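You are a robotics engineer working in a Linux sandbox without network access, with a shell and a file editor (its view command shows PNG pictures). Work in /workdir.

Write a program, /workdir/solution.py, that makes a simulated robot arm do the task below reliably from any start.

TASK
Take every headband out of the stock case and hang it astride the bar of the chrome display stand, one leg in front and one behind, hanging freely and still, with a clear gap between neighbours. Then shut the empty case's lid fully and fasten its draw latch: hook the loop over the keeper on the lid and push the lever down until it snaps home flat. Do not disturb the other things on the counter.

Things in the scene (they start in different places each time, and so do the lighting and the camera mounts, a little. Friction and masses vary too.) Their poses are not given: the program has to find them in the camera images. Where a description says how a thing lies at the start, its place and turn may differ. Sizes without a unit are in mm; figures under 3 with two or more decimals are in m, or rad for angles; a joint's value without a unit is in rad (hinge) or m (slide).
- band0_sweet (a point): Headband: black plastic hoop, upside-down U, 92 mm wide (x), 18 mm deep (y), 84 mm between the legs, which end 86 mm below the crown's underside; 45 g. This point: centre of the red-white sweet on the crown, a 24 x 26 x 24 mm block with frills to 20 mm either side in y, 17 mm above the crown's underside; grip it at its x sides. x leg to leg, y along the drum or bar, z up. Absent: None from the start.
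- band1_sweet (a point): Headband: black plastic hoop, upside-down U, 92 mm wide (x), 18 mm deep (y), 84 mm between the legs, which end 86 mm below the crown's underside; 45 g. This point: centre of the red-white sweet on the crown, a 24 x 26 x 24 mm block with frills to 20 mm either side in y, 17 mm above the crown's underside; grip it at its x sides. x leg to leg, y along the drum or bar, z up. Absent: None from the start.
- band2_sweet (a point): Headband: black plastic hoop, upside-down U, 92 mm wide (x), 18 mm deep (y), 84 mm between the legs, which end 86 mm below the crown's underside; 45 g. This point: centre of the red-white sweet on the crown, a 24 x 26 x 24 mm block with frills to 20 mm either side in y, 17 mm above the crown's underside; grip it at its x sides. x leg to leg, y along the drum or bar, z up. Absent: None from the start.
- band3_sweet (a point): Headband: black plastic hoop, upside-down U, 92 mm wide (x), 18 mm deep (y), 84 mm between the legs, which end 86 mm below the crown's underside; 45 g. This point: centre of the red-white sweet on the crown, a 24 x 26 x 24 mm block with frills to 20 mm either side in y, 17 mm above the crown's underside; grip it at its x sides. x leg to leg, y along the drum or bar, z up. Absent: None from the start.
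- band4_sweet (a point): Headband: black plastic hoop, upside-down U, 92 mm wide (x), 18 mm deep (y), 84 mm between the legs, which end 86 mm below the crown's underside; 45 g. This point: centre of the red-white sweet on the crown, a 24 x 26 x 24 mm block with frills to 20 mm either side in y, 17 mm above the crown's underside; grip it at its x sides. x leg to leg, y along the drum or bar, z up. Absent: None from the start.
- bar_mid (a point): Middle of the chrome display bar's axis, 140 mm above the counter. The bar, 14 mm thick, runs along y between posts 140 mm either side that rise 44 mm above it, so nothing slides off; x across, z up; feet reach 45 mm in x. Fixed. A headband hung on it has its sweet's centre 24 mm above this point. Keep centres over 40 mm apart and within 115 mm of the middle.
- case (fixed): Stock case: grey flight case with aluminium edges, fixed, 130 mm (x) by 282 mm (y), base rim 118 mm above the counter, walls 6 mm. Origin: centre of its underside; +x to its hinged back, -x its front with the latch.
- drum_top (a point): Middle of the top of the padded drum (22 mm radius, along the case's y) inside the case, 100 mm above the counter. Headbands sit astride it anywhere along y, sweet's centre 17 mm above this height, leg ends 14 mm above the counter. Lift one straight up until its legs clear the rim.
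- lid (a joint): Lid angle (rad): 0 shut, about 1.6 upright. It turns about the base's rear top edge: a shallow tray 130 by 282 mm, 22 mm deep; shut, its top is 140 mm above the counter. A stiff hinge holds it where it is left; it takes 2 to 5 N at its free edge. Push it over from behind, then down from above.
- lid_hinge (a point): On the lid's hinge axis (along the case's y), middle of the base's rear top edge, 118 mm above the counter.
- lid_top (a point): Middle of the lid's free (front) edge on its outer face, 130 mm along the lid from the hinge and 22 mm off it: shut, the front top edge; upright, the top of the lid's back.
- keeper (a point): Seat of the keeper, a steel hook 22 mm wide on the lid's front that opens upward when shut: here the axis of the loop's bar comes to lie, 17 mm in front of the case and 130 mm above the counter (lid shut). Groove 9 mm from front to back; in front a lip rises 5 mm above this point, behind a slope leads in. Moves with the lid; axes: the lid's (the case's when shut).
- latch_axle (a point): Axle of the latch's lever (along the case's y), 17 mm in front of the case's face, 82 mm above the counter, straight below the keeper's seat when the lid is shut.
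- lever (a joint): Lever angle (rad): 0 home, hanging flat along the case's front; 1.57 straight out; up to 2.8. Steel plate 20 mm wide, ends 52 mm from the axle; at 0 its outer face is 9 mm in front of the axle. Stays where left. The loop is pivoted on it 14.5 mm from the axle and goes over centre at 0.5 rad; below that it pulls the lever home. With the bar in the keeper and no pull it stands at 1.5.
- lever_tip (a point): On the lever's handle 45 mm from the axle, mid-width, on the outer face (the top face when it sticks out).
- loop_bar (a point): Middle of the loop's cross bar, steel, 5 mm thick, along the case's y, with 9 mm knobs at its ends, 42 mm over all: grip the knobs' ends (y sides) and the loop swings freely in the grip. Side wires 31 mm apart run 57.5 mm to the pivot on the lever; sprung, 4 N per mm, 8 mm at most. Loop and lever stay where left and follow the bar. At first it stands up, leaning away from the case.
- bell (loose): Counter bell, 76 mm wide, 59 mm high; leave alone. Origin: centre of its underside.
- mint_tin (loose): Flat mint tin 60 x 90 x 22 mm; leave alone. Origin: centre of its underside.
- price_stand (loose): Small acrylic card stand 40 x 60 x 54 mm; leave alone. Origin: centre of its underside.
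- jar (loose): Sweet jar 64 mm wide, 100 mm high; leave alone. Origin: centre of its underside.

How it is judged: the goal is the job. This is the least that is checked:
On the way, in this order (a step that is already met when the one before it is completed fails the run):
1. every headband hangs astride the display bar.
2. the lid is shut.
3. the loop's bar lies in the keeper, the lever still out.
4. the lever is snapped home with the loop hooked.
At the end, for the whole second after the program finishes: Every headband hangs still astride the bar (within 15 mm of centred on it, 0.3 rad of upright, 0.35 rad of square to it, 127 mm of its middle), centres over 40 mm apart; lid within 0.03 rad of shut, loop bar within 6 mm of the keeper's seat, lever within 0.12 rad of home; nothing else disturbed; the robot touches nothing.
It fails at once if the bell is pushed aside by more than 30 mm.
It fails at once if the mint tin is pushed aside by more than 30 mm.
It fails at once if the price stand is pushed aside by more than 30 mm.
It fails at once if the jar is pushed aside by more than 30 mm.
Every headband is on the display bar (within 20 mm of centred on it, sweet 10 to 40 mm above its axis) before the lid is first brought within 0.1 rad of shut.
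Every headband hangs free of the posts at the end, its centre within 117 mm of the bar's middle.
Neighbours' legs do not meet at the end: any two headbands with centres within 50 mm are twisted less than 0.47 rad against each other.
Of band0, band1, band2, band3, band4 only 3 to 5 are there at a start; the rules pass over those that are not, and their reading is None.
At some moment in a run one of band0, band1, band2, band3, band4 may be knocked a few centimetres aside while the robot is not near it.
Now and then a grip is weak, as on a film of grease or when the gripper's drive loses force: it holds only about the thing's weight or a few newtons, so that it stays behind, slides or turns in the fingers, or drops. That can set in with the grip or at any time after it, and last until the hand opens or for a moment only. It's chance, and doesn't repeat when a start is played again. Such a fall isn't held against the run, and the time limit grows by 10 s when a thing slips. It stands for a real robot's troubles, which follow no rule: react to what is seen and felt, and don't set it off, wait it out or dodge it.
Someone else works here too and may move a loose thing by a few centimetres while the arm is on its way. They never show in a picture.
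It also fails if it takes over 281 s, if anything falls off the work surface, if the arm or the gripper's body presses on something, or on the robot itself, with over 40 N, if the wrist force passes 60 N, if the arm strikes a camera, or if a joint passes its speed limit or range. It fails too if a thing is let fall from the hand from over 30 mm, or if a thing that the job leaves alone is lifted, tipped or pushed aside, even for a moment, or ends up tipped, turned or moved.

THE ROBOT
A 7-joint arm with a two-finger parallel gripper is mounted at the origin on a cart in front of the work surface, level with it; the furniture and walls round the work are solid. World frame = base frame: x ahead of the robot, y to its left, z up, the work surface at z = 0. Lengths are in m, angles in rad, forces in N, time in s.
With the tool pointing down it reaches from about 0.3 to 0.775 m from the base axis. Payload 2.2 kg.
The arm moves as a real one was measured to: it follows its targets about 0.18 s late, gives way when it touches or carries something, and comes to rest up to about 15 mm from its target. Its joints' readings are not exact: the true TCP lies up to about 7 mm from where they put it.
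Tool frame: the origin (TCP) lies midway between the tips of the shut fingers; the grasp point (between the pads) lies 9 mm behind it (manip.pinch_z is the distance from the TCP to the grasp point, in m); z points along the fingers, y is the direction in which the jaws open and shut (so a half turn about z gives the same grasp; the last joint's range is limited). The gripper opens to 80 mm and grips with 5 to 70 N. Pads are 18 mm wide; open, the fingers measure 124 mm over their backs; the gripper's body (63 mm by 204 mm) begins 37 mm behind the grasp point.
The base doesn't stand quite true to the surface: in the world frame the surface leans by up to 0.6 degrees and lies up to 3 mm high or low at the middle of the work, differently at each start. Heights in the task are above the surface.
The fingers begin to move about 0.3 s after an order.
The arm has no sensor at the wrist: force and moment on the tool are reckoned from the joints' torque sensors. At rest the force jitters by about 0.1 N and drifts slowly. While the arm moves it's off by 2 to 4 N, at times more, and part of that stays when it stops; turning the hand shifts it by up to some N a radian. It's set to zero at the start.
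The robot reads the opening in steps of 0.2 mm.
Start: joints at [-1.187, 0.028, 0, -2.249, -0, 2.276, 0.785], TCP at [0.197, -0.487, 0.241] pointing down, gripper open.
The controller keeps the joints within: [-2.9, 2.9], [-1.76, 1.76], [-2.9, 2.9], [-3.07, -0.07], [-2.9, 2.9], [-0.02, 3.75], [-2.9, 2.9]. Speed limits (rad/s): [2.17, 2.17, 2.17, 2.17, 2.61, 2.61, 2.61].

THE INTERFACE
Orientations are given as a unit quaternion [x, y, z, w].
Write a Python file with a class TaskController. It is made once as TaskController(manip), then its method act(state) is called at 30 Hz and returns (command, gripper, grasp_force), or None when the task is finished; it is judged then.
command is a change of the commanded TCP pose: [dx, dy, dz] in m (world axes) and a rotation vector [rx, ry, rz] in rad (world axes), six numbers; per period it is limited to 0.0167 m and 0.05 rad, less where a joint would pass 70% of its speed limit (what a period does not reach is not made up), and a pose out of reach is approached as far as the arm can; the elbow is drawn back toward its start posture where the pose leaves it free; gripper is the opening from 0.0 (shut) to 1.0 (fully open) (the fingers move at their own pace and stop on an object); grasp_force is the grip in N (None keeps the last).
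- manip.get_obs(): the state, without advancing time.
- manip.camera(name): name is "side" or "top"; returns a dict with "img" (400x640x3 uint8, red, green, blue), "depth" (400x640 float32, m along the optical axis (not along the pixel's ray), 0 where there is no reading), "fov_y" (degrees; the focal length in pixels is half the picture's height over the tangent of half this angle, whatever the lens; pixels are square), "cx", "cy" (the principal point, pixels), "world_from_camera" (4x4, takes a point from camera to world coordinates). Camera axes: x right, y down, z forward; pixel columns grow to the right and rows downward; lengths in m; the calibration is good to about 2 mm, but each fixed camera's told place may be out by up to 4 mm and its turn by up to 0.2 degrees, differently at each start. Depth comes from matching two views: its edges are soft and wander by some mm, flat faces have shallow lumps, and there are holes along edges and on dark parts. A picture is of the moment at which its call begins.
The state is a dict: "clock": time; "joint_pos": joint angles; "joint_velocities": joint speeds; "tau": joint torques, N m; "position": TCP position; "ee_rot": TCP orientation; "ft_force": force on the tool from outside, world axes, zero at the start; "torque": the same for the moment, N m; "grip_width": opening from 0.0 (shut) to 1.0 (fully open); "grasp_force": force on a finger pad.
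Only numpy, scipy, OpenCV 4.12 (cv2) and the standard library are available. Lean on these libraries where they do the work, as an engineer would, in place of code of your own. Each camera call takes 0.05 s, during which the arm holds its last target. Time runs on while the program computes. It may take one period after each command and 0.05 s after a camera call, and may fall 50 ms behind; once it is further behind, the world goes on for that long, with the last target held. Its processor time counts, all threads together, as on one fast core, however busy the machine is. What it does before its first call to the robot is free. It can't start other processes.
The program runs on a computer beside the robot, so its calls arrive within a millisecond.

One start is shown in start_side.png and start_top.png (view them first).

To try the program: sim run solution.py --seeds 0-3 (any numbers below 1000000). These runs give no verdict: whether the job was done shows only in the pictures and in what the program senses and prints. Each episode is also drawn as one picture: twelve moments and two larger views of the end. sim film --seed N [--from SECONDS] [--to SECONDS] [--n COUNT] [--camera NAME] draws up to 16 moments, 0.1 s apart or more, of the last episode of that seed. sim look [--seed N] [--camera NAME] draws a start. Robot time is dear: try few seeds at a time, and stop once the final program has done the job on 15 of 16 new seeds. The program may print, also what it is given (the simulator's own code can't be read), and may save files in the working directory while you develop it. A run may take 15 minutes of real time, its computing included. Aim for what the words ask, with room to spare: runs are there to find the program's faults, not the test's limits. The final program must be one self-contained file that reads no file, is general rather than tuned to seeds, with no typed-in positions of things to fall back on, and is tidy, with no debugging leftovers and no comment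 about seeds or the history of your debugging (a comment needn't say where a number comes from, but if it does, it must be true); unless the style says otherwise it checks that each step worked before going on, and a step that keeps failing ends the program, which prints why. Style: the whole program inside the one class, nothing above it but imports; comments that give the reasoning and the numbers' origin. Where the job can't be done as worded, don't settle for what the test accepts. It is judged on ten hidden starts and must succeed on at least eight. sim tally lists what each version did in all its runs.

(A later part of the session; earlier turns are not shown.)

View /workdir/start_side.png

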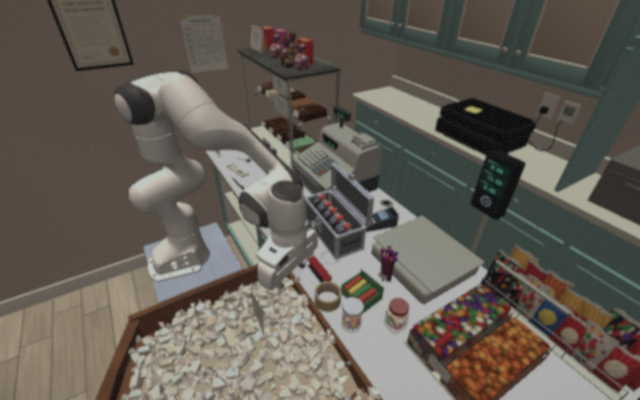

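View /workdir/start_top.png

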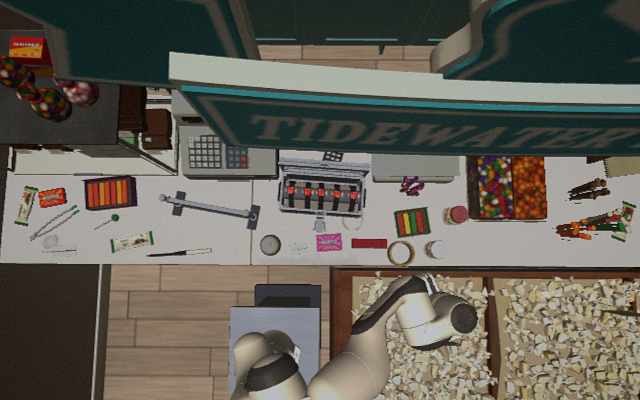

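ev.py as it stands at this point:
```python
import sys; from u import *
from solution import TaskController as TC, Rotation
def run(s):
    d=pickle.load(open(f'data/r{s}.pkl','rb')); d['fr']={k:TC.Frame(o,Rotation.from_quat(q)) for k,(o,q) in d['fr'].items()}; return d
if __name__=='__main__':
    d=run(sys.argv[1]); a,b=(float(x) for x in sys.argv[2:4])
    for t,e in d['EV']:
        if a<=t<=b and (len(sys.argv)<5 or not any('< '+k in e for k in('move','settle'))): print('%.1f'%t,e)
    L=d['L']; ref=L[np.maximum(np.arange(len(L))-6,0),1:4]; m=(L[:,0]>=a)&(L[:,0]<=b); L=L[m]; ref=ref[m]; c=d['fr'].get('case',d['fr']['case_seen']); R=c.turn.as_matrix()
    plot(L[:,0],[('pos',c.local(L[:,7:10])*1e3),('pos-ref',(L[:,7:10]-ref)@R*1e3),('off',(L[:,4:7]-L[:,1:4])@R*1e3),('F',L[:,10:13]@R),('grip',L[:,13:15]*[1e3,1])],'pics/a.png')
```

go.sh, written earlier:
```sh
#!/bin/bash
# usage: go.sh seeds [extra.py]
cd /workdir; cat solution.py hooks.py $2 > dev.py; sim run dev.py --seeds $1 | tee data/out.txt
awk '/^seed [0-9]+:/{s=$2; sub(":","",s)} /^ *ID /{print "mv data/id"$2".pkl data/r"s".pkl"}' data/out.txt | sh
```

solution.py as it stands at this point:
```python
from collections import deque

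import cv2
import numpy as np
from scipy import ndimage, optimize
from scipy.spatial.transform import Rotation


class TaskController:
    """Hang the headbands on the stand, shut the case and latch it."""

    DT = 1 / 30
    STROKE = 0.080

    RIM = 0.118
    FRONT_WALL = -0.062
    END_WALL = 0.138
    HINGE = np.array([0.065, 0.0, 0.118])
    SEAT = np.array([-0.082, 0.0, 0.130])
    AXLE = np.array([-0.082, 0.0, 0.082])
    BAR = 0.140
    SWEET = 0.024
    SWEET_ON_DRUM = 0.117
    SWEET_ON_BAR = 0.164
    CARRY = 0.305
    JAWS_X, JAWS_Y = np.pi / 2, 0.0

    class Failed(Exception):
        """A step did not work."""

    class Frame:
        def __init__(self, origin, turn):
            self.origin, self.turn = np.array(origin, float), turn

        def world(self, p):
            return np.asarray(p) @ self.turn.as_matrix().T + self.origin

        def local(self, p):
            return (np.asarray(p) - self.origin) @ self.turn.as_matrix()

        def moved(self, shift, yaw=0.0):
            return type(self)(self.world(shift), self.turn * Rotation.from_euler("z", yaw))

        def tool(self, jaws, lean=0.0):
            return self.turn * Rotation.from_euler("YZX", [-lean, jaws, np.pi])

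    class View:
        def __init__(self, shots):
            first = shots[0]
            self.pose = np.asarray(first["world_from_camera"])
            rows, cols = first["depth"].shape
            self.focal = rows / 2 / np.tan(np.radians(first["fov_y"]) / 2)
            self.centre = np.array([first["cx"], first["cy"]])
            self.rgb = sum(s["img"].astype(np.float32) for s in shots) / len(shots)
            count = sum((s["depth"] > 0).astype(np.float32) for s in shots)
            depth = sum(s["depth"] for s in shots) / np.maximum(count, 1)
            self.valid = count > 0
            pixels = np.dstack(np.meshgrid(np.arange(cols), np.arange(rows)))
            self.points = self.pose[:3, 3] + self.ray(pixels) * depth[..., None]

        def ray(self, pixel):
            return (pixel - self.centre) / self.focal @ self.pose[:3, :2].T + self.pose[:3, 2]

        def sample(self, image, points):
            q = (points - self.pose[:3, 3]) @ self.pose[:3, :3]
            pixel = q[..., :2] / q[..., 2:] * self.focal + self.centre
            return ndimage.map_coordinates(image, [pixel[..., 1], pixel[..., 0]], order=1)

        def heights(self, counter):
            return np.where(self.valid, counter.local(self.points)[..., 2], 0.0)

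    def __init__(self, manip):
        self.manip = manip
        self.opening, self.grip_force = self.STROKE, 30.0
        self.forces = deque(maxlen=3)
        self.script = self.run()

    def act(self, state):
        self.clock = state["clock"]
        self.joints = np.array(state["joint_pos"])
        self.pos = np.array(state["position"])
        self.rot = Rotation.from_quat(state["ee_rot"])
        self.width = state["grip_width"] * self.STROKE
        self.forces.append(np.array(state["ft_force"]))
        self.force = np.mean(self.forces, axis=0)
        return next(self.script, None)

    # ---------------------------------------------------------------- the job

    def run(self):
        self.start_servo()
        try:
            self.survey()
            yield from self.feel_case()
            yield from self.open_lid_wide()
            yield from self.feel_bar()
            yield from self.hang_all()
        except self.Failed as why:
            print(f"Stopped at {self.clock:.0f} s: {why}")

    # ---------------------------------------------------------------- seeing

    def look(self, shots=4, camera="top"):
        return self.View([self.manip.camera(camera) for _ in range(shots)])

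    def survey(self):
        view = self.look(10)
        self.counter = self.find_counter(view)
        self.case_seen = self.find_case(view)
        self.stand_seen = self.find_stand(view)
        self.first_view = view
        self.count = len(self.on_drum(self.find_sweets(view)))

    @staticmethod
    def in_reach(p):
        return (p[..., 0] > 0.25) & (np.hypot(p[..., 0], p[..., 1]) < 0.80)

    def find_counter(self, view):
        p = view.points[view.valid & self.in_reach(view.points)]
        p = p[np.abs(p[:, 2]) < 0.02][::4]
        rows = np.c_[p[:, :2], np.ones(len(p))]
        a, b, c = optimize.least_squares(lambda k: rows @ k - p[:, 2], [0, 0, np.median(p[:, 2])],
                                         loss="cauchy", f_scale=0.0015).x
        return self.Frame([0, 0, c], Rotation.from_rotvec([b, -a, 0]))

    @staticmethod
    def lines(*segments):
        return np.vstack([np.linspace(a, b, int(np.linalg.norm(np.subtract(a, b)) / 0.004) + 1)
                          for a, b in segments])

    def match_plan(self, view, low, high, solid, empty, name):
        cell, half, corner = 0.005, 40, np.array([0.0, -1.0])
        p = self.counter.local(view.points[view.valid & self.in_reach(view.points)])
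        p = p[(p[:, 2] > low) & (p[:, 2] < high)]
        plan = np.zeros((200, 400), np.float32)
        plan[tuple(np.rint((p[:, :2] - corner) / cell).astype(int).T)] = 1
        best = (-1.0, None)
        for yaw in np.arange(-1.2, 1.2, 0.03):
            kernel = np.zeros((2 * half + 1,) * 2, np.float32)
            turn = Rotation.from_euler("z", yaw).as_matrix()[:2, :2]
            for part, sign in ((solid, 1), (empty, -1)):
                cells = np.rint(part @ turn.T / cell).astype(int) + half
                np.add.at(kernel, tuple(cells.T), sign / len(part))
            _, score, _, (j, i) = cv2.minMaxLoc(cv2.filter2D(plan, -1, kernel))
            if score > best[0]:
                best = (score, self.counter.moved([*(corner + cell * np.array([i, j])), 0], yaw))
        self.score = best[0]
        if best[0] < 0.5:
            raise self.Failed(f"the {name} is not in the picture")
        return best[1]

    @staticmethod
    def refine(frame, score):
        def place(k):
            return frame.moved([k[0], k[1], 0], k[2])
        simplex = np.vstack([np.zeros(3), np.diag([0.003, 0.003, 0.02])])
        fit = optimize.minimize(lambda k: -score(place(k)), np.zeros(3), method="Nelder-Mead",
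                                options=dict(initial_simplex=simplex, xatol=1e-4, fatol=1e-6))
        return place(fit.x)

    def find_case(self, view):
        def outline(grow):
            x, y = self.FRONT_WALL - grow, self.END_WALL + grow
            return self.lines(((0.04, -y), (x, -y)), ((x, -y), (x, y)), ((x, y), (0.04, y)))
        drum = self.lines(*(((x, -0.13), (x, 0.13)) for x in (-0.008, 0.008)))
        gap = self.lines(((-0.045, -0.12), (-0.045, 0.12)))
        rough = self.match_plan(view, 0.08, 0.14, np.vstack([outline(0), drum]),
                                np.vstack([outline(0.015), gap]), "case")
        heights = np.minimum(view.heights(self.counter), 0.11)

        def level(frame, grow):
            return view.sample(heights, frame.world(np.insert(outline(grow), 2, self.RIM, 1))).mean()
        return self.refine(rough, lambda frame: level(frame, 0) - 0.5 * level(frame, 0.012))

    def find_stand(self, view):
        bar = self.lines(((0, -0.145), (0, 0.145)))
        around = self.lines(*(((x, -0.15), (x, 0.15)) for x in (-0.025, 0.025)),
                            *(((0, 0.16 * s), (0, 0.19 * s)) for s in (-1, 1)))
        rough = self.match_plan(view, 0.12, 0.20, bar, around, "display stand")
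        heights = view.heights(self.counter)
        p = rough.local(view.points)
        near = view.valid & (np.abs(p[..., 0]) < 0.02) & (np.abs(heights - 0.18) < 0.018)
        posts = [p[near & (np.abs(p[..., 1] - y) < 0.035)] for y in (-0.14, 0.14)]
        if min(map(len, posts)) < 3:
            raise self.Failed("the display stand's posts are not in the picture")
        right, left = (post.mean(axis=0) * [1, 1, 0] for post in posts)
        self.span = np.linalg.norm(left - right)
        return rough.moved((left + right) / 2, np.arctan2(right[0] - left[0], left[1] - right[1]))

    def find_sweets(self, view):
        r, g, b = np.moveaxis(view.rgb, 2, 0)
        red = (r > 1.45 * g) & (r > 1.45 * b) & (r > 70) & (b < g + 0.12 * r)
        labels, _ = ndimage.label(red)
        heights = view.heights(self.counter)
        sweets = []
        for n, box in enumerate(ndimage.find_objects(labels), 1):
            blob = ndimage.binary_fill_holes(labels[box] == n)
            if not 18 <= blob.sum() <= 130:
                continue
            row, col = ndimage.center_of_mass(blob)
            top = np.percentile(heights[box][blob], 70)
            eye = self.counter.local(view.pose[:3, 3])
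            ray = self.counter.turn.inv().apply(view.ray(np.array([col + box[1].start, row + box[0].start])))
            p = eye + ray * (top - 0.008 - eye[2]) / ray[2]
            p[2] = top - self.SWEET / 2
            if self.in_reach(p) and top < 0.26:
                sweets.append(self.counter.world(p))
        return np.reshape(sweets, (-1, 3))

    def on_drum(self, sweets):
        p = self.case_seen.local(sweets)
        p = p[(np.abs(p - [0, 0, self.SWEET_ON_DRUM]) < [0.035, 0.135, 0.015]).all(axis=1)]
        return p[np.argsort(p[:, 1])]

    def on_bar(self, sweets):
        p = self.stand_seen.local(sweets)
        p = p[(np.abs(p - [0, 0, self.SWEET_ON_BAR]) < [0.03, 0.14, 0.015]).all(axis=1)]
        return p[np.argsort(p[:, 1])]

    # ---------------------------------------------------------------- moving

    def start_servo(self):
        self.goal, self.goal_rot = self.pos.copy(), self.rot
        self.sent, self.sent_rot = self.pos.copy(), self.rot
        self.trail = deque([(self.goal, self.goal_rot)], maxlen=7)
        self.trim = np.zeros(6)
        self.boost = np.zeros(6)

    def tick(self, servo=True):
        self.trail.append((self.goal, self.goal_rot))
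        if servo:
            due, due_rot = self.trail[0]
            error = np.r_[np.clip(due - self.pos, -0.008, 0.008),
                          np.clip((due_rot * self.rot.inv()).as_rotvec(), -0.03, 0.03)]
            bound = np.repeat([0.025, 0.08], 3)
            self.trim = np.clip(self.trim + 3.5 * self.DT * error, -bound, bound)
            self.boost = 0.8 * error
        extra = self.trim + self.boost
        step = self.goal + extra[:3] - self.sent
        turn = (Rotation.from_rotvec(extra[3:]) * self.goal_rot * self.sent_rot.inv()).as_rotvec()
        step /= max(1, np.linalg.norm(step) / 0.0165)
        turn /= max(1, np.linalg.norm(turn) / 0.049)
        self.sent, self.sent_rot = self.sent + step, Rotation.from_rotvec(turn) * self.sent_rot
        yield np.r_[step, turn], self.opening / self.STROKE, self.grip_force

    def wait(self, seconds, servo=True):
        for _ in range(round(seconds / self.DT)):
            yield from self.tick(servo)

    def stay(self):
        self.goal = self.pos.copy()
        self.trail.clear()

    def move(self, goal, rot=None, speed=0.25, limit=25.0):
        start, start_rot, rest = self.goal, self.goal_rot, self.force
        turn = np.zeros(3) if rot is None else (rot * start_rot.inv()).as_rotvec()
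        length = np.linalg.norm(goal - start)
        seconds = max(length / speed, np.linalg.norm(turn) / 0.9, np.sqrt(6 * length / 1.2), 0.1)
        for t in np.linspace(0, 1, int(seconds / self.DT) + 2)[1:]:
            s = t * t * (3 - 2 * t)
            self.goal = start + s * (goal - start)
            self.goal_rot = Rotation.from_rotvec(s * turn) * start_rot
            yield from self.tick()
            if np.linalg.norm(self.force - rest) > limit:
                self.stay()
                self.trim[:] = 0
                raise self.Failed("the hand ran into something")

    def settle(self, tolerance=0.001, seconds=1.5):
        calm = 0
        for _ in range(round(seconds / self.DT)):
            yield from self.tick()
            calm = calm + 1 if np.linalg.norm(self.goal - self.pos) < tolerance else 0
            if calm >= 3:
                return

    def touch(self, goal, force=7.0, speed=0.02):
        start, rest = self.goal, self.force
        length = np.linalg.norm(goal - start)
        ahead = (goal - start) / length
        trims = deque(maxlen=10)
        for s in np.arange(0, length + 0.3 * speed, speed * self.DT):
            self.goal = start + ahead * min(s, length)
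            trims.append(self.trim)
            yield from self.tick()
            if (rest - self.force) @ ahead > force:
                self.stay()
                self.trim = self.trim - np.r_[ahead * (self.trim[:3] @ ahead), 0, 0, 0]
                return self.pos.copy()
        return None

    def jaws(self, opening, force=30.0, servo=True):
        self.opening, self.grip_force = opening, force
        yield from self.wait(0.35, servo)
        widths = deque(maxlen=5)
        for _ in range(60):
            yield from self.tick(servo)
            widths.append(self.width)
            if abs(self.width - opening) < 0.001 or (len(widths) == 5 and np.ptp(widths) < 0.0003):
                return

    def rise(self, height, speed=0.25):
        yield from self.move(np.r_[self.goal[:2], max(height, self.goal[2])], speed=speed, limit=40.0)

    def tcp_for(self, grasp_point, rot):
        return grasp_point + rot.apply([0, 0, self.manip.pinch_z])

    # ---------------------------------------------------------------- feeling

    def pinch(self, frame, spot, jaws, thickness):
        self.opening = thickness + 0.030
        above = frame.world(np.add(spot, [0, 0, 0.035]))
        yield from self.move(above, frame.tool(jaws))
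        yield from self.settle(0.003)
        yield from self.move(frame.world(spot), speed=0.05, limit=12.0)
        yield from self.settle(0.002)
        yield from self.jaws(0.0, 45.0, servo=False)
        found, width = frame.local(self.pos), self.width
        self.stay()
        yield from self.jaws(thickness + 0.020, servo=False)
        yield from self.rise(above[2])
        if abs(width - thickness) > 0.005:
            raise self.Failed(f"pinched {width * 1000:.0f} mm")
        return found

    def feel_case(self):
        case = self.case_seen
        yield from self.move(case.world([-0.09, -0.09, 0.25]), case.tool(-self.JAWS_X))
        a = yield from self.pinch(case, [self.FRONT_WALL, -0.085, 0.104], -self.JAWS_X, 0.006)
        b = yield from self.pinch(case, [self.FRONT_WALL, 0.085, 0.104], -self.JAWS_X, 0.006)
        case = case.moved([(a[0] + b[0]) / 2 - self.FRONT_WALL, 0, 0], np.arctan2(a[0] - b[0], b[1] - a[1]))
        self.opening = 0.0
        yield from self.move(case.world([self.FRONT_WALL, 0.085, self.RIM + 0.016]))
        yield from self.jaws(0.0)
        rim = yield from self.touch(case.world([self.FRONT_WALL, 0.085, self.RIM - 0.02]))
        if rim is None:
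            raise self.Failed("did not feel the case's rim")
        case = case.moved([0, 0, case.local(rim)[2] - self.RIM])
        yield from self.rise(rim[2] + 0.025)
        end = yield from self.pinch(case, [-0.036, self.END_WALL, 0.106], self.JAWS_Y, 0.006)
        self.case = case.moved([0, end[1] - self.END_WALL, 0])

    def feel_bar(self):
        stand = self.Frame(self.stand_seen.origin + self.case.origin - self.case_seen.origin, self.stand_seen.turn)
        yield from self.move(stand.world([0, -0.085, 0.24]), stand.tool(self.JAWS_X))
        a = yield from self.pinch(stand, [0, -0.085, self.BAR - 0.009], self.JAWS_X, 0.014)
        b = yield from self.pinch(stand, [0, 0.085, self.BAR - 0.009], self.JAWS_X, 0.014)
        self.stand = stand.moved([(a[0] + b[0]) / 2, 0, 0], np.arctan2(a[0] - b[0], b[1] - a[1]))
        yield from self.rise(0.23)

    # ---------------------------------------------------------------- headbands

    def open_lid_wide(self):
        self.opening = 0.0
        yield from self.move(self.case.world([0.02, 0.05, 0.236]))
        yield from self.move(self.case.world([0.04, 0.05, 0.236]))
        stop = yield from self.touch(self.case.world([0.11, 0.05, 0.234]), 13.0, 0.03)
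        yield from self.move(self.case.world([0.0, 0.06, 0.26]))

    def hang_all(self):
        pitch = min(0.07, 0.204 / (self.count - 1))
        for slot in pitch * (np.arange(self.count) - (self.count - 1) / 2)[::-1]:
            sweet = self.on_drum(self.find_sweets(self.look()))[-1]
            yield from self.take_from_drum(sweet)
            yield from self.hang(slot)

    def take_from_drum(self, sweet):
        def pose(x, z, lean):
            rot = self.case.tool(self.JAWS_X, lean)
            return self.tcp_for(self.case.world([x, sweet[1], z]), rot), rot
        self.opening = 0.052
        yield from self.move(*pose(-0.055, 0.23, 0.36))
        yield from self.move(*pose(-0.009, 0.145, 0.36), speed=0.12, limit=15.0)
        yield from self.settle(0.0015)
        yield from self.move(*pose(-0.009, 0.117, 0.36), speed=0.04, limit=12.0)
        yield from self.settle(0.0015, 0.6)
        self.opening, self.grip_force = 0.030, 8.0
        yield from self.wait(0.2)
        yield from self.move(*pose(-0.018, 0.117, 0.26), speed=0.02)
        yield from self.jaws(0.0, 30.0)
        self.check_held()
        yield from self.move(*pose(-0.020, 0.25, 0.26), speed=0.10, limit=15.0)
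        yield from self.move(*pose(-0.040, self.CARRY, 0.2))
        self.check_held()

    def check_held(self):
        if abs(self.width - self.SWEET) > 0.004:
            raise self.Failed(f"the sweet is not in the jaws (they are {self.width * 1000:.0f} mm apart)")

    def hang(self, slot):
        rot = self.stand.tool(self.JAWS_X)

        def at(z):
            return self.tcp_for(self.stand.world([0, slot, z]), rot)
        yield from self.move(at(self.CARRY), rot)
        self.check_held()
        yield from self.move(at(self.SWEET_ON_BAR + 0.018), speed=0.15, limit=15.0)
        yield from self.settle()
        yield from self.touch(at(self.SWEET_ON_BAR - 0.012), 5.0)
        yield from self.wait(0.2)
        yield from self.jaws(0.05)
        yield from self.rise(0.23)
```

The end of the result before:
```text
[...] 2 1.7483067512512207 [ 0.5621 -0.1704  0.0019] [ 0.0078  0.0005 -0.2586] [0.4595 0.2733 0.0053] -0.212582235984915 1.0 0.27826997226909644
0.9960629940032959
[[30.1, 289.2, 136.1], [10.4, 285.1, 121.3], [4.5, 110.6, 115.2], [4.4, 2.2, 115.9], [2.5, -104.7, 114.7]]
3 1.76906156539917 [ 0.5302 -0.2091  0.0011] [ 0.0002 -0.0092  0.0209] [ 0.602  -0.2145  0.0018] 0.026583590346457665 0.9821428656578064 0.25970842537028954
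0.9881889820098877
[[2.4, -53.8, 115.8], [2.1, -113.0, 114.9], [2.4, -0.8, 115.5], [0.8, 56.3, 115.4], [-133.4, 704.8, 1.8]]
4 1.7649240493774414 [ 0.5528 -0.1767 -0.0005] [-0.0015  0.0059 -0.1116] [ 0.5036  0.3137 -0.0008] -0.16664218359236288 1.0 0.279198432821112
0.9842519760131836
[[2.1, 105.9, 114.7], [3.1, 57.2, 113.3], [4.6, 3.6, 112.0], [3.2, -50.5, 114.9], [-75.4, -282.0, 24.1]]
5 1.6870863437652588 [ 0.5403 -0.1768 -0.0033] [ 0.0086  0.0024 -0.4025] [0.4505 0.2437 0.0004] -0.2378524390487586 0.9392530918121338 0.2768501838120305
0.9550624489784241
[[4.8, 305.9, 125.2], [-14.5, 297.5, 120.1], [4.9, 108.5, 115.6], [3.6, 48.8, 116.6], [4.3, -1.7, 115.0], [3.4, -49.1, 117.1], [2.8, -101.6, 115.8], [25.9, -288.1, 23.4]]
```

```bash
cd /workdir; python3 - <<'E'
s=open('solution.py').read()
s=s.replace("def match_plan(self, view, low,","def match_plan(self, points, low,").replace("p = self.counter.local(view.points[view.valid & self.in_reach(view.points)])","p = self.counter.local(points[self.in_reach(points)])")
s=s.replace("self.match_plan(view, 0.08","self.match_plan(view.points[view.valid], 0.08")
s=s.replace("        rough = self.match_plan(view, 0.12,","        off_case = (np.abs(self.case_seen.local(view.points)[..., :2]) > 0.16).any(axis=2)\n        rough = self.match_plan(view.points[view.valid & off_case], 0.12,")
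open('solution.py','w').write(s)
E
cat > x.py <<'E'
TaskController.SNAP=('jaws',)
E
./go.sh 1 x.py; python3 ev.py 1 0 200
```

```text
seed 1: ran (100.8 s, 0.7 s of it while the program computed)
  peaks (forces smoothed over 0.04 s; joint_speed as a share of its limit): {'wrist_N': 19.8, 'joint_speed': 0.49}; upsets: ['band3 knocked at 45.3 s']
  printed:
    ID 695801
    bar [[0.0, 100.0, 163.0]]
seed 1 drawn, picture: /workdir/pics/film_9_1.png
1 run
0.0 look 0 top 
0.0 = find_counter F[0.     0.     0.0073] 0.000
0.0 = find_case F[ 0.5247 -0.1643  0.002 ] -0.161
0.0 = find_stand F[0.4533 0.2589 0.0036] -0.047
0.0 = on_drum [[ 0.0031 -0.1125  0.1157] [ 0.0027 -0.0016  0.1121] [ 0.0037  0.0493  0.1136] [ 0.0038  0.1079  0.115 ]]
0.0 > feel_case
2.6   < move  @case [-104.6  -97.5  250.5] w80.0 F[-2.2  0.3 -1.2]
2.6   > pinch F[ 0.5247 -0.1643  0.002 ] -0.161 [-0.062, -0.085, 0.104] -1.5707963267948966 0.006
3.3     < move  @case [-67.7 -82.6 148.3] w38.6 F[-3.6 -0.7 -0.5]
4.5     < settle  @case [-60.2 -85.9 138.8] w35.9 F[-3.4 -0.3 -2.2]
5.2     < move  @case [-65.  -83.3 109.1] w35.9 F[-1.3  1.   1.5]
5.8     < settle  @case [-61.7 -85.2 102.1] w35.9 F[-3.3 -0.9  0.5]
6.6     < jaws  @case [-52.6 -85.8 102.5] w5.8 F[ 7.  -1.  -5.4]
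6.6     look 1 side jaws
7.3     < jaws  @case [-53.6 -86.5 102.4] w25.5 F[-1.8 -0.7 -0. ]
7.3     look 2 side jaws
7.9     < move  @case [-50.2 -87.1 119.9] w25.9 F[-1.4 -0.3 -1.8]
7.9   < pinch [-0.0526 -0.0858  0.1025] @case [-50.2 -87.1 119.9] w25.9 F[-1.4 -0.3 -1.8]
7.9   > pinch F[ 0.5247 -0.1643  0.002 ] -0.161 [-0.062, 0.085, 0.104] -1.5707963267948966 0.006
8.8     < move  @case [-62.2  72.2 144.1] w35.9 F[-1.3  1.3  0.4]
9.8     < settle  @case [-64.   85.2 139.7] w35.9 F[-3.7 -0.3  1.5]
10.6     < move  @case [-62.7  84.6 107.3] w35.9 F[-2.   1.2  0. ]
12.1     < settle  @case [-59.6  84.5 103.3] w35.9 F[-0.3 -1.7 -1. ]
12.9     < jaws  @case [-52.5  84.2 103.8] w5.8 F[ 7.1 -0.6 -7.7]
12.9     look 3 side jaws
13.6     < jaws  @case [-55.5  83.2 103. ] w25.5 F[-1.1  0.6  1.6]
13.6     look 4 side jaws
14.1     < move  @case [-50.4  83.7 122.2] w25.9 F[-2.6 -0.3 -1.4]
14.1   < pinch [-0.0525  0.0842  0.1038] @case [-50.4  83.7 122.2] w25.9 F[-2.6 -0.3 -1.4]
14.3   < move  @case [-50.4  84.2 141.3] w25.9 F[-1.8  0.5  0. ]
14.7   < jaws  @case [-53.6  85.8 134.4] w1.0 F[-1.6  0.3  0.6]
14.7   look 5 side jaws
16.1   < touch [ 0.488  -0.072   0.1203] @case [-52.2  85.3 117.7] w0.5 F[-8.4 -0.8  7.9]
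16.5   < move  @case [-51.8  85.2 123.6] w0.5 F[-2.9 -1.3 -1. ]
16.5   > pinch F[ 0.5341 -0.1659  0.0016] -0.162 [-0.036, 0.138, 0.106] 0.0 0.006
18.2     < move  @case [-26.9 136.9 140.5] w35.9 F[2.  4.1 0.9]
18.3     < settle  @case [-26.1 137.4 140.4] w35.9 F[2.  4.9 0.2]
19.1     < move  @case [-25.6 137.2 108.9] w35.9 F[ 1.8  5.4 -0.3]
20.6     < settle  @case [-23.9 137.8 105.4] w35.9 F[ 2.2  4.7 -1.3]
21.4     < jaws  @case [-23.8 130.8 105.6] w5.8 F[ 4.5  2.8 -1.3]
21.4     look 6 side jaws
22.1     < jaws  @case [-23.8 131.  105.6] w25.5 F[ 1.7  6.9 -0.4]
22.1     look 7 side jaws
22.6     < move  @case [-24.2 130.7 123.5] w25.9 F[ 1.   7.7 -1.2]
22.6   < pinch [-0.0334  0.1308  0.1059] @case [-24.2 130.7 123.5] w25.9 F[ 1.   7.7 -1.2]
22.6 < feel_case  @case [-33.8 137.9 123.8] w25.9 F[ 1.   7.7 -1.2]
22.6 > open_lid_wide
23.5   < move  @case [ 14.9  56.8 230. ] w0.5 F[2.6 6.8 0.1]
23.8   < move  @case [ 25.2  50.5 240.5] w0.5 F[ 1.1  6.1 -0.7]
25.2   < touch [ 0.6092 -0.1356  0.2375] @case [ 67.   49.3 236.5] w0.5 F[-12.    6.5   5.4]
25.8   < move  @case [ 33.5  59.2 254. ] w0.5 F[ 2.1  7.3 -0.6]
25.8 < open_lid_wide  @case [ 33.5  59.2 254. ] w0.5 F[ 2.1  7.3 -0.6]
25.8 > feel_bar
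27.7   < move  @stand [   8.9 -100.8  241.1] w0.5 F[-3.2 10.8  0.9]
27.7   > pinch F[0.4615 0.2503 0.0031] -0.047 [0, -0.085, 0.131] 1.5707963267948966 0.014
28.4     < move  @stand [  7.  -93.6 177.2] w29.3 F[-3.5 10.2 -0.3]
28.9     < settle  @stand [ 10.6 -91.7 165.3] w43.9 F[-4.1 10.6 -0.9]
29.6     < move  @stand [  7.4 -93.6 135.8] w43.9 F[-3.4 11.   1.4]
30.2     < settle  @stand [  8.8 -93.2 129.2] w43.9 F[-5.4 10.5 -0.2]
31.0     < jaws  @stand [  8.8 -93.7 129.4] w13.3 F[-2.9 11.9 -2.5]
31.0     look 8 side jaws
31.7     < jaws  @stand [  9.  -94.4 129.3] w33.5 F[-5.5 11.  -0.5]
31.7     look 9 side jaws
32.2     < move  @stand [  9.8 -94.2 146. ] w33.9 F[-4.8 10.2 -1.4]
32.2   < pinch [ 0.0002 -0.0854  0.1297] @stand [  9.8 -94.2 146. ] w33.9 F[-4.8 10.2 -1.4]
32.2   > pinch F[0.4615 0.2503 0.0031] -0.047 [0, 0.085, 0.131] 1.5707963267948966 0.014
33.2     < move  @stand [  6.9  63.2 165.5] w43.9 F[-4.4 10.9 -0.6]
33.3     < settle  @stand [  8.9  79.  164.1] w43.9 F[-3.6 10.2 -0.1]
34.1     < move  @stand [  9.5  78.7 133. ] w43.9 F[-3.2 10.  -0.3]
35.0     < settle  @stand [  9.6  77.  129.8] w43.9 F[-3.7  9.9  0.4]
35.8     < jaws  @stand [  9.1  76.6 130.5] w13.3 F[-5.4 11.5  0.8]
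35.8     look 10 side jaws
36.5     < jaws  @stand [  9.6  76.  130.5] w33.5 F[-5.4 10.5  0.7]
36.5     look 11 side jaws
37.0     < move  @stand [  9.8  76.6 148. ] w33.9 F[-3.8  9.9 -0.6]
37.0   < pinch [0.0005 0.0849 0.1308] @stand [  9.8  76.6 148. ] w33.9 F[-3.8  9.9 -0.6]
37.6   < move  @stand [ -0.9  84.3 207. ] w33.9 F[-5.3 10.5 -1. ]
37.6 < feel_bar  @stand [ -0.9  84.3 207. ] w33.9 F[-5.3 10.5 -1. ]
37.6 > hang_all
37.6   look 12 top 
37.6   = on_drum [[ 0.003  -0.1125  0.1163] [ 0.0026 -0.0016  0.1129] [ 0.0037  0.0493  0.1139] [ 0.0039  0.1079  0.1145]]
37.6   > take_from_drum [0.0039 0.1079 0.1145]
39.4     < move  @case [-58.8 118.1 223.3] w51.9 F[-6.6  9.7 -0.5]
40.2     < move  @case [-13.1 107.8 143.3] w51.9 F[-7.2 10.   0.6]
41.6     < settle  @case [ -4.9 107.2 137. ] w51.9 F[-7.1 11.3  0.1]
42.3     < move  @case [-10.1 107.4 115.1] w51.9 F[-6.4 10.   0.6]
42.9     < settle  @case [ -7.4 107.7 110.5] w51.9 F[-8.7  9.   2.4]
43.6     < move  @case [-11.2 108.4 102.2] w30.1 F[-3.9 10.2 -1. ]
44.1     < jaws  @case [-12.4 108.1 108. ] w23.8 F[-5.9  9.   0.3]
44.1     look 13 side jaws
45.6     < move  @case [-22.5 108.2 236.1] w23.8 F[-6.3  9.9 -2.4]
46.1     < move  @case [-31.1 108.5 282.2] w23.8 F[-5.8 11.1 -2.6]
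46.1   < take_from_drum  @case [-31.1 108.5 282.2] w23.8 F[-5.8 11.1 -2.6]
46.1   > hang 0.10199999999999998
47.8     < move  @stand [  2.   91.  296.2] w23.8 F[-3.6 11.8 -0.5]
48.6     < move  @stand [ -1.1 103.8 180.8] w23.8 F[-6.2 11.2 -1.3]
49.8     < settle  @stand [  0.  102.7 172.9] w23.8 F[-3.6  8.3  0.5]
51.3     < touch [0.4675 0.3514 0.1561] @stand [ -0.7 101.6 152.8] w23.8 F[-5.6 10.2  6. ]
52.1     < jaws  @stand [ -0.7 101.5 152.6] w49.5 F[-4.2 11.   0.2]
52.1     look 14 side jaws
52.9     < move  @stand [  0.5 102.7 215.5] w50.0 F[-4.2 10.9 -0.4]
52.9   < hang  @stand [  0.5 102.7 215.5] w50.0 F[-4.2 10.9 -0.4]
52.9   look 15 top 
52.9   = on_drum [[ 0.0031 -0.1125  0.1157] [ 0.0023 -0.0016  0.1137] [-0.0003  0.0691  0.1134]]
52.9   > take_from_drum [-0.0003  0.0691  0.1134]
54.9     < move  @case [-61.   80.5 225.2] w51.9 F[-6.2  9.7 -0.6]
55.7     < move  @case [-12.   68.9 141.5] w51.9 F[-5.8 10.6 -0.7]
57.0     < settle  @case [ -4.9  69.2 136.9] w51.9 F[-7.  10.1 -0.5]
57.7     < move  @case [-10.2  69.1 114.9] w51.9 F[-4.8 10.3  0.6]
58.3     < settle  @case [ -7.3  69.1 110.8] w51.9 F[-7.6 12.3  4.7]
59.0     < move  @case [-10.8  69.2 101.9] w30.1 F[-6.1 11.1 -1.3]
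59.5     < jaws  @case [-12.2  69.9 107.7] w23.8 F[-4.3 10.6 -1. ]
59.5     look 16 side jaws
61.0     < move  @case [-22.5  69.  236.2] w23.8 F[-5.9 10.6 -1.1]
61.5     < move  @case [-31.1  69.  282.2] w23.8 F[-6.2  9.  -1.2]
61.5   < take_from_drum  @case [-31.1  69.  282.2] w23.8 F[-6.2  9.  -1.2]
61.5   > hang 0.033999999999999996
63.1     < move  @stand [  3.   21.1 292.1] w23.8 F[-5.1 10.6 -1. ]
63.9     < move  @stand [ -0.8  35.9 180.1] w23.8 F[-4.4 11.5 -1.6]
65.0     < settle  @stand [  0.5  33.9 173. ] w23.8 F[-3.3 11.5  0.6]
66.5     < touch [0.4643 0.2837 0.1556] @stand [ -0.6  33.8 152.4] w23.8 F[-6.9  8.8  5.8]
67.4     < jaws  @stand [ -0.6  33.7 152.3] w49.5 F[-5.4 10.1  0.6]
67.4     look 17 side jaws
68.1     < move  @stand [  1.2  35.  214.9] w50.0 F[-3.8 10.9  0.3]
68.1   < hang  @stand [  1.2  35.  214.9] w50.0 F[-3.8 10.9  0.3]
68.1   look 18 top 
68.1   = on_drum [[ 0.0031 -0.1125  0.1157] [ 0.0026 -0.0016  0.1131]]
68.1   > take_from_drum [ 0.0026 -0.0016  0.1131]
70.2     < move  @case [-63.9  11.5 222.3] w51.9 F[-6.5 10.2 -0.7]
71.0     < move  @case [-11.5  -2.2 141.9] w51.9 F[-5.6 10.3 -0.9]
72.3     < settle  @case [ -5.2  -1.4 136.9] w51.9 F[-6.5  9.3  0.6]
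73.0     < move  @case [-10.8  -0.8 114.2] w51.9 F[-6.5  9.6  1.1]
73.6     < settle  @case [ -6.6  -1.2 110.7] w51.9 F[-7.1 11.5  3.9]
74.3     < move  @case [-10.4  -4.1 101.9] w30.1 F[-4.8  8.7  0.8]
74.8     < jaws  @case [-12.2  -1.5 107.3] w23.8 F[-6.5  9.1 -0.3]
74.8     look 19 side jaws
76.3     < move  @case [-22.7  -0.8 236.1] w23.8 F[-6.9 10.  -2.2]
76.8     < move  @case [-31.2  -2.  282.3] w23.8 F[-5.2  9.6 -1.9]
76.8   < take_from_drum  @case [-31.2  -2.  282.3] w23.8 F[-5.2  9.6 -1.9]
76.8   > hang -0.033999999999999996
78.4     < move  @stand [ -0.5 -47.8 297.7] w23.8 F[-4.9 11.  -0.6]
79.2     < move  @stand [ -1.2 -32.5 180.1] w23.8 F[-4.1  9.2 -1.5]
80.4     < settle  @stand [  0.7 -33.7 172.9] w23.8 F[-3.4 11.8 -0.9]
81.7     < touch [0.4608 0.2157 0.1549] @stand [ -0.8 -34.3 151.8] w23.8 F[-5.9 11.8  4.5]
82.6     < jaws  @stand [ -0.7 -34.  151.6] w49.5 F[-5.4 11.1 -0.3]
82.6     look 20 side jaws
83.3     < move  @stand [  1.  -33.6 214.5] w50.0 F[-5.  10.5 -1.1]
83.3   < hang  @stand [  1.  -33.6 214.5] w50.0 F[-5.  10.5 -1.1]
83.3   look 21 top 
83.3   = on_drum [[ 0.003  -0.1125  0.1166]]
83.3   > take_from_drum [ 0.003  -0.1125  0.1166]
85.5     < move  @case [ -54.3 -103.9  221.3] w51.9 F[-6.1  9.8 -0.6]
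86.4     < move  @case [ -11.  -112.8  140.5] w51.9 F[-6.4 10.5 -0.8]
87.7     < settle  @case [  -5.  -112.3  136.8] w51.9 F[-5.4 10.4  0.7]
88.4     < move  @case [ -10.4 -110.7  114.3] w51.9 F[-5.9 10.1 -0. ]
89.0     < settle  @case [  -6.7 -111.1  110.9] w51.9 F[-6.8 12.3  5.7]
89.7     < move  @case [ -11.  -115.9  102.2] w30.1 F[-4.5 10.7 -0.5]
90.2     < jaws  @case [ -12.2 -113.5  106.9] w23.8 F[-6.2 10.3 -3.3]
90.2     look 22 side jaws
91.6     < move  @case [ -22.3 -109.9  236. ] w23.8 F[-5.2 10.7 -1.6]
92.2     < move  @case [ -31.4 -112.7  282.3] w23.8 F[-5.1 11.2 -2.1]
92.2   < take_from_drum  @case [ -31.4 -112.7  282.3] w23.8 F[-5.1 11.2 -2.1]
92.2   > hang -0.10199999999999998
93.9     < move  @stand [  -3.  -115.   298.8] w23.8 F[-5.  10.3 -0.5]
94.8     < move  @stand [  -1.2 -100.6  180.7] w23.8 F[-3.9 10.4 -1.2]
96.0     < settle  @stand [   0.8 -101.8  173.2] w23.8 F[-4.3  9.2 -0.8]
97.5     < touch [0.4581 0.1482 0.1538] @stand [  -0.2 -101.9  150.9] w23.8 F[-5.1 10.4  4.4]
98.4     < jaws  @stand [  -0.1 -102.3  150.7] w49.5 F[-4.2  9.7  0.9]
98.4     look 23 side jaws
99.1     < move  @stand [   2.7 -102.3  213.9] w50.0 F[-3.  10.3 -0.5]
99.1   < hang  @stand [   2.7 -102.3  213.9] w50.0 F[-3.  10.3 -0.5]
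99.1 < hang_all  @stand [   2.7 -102.3  213.9] w50.0 F[-3.  10.3 -0.5]
99.1 look 24 top end
99.1 look 25 side end
99.1 = on_bar [[0.0002 0.0997 0.1626]]
```

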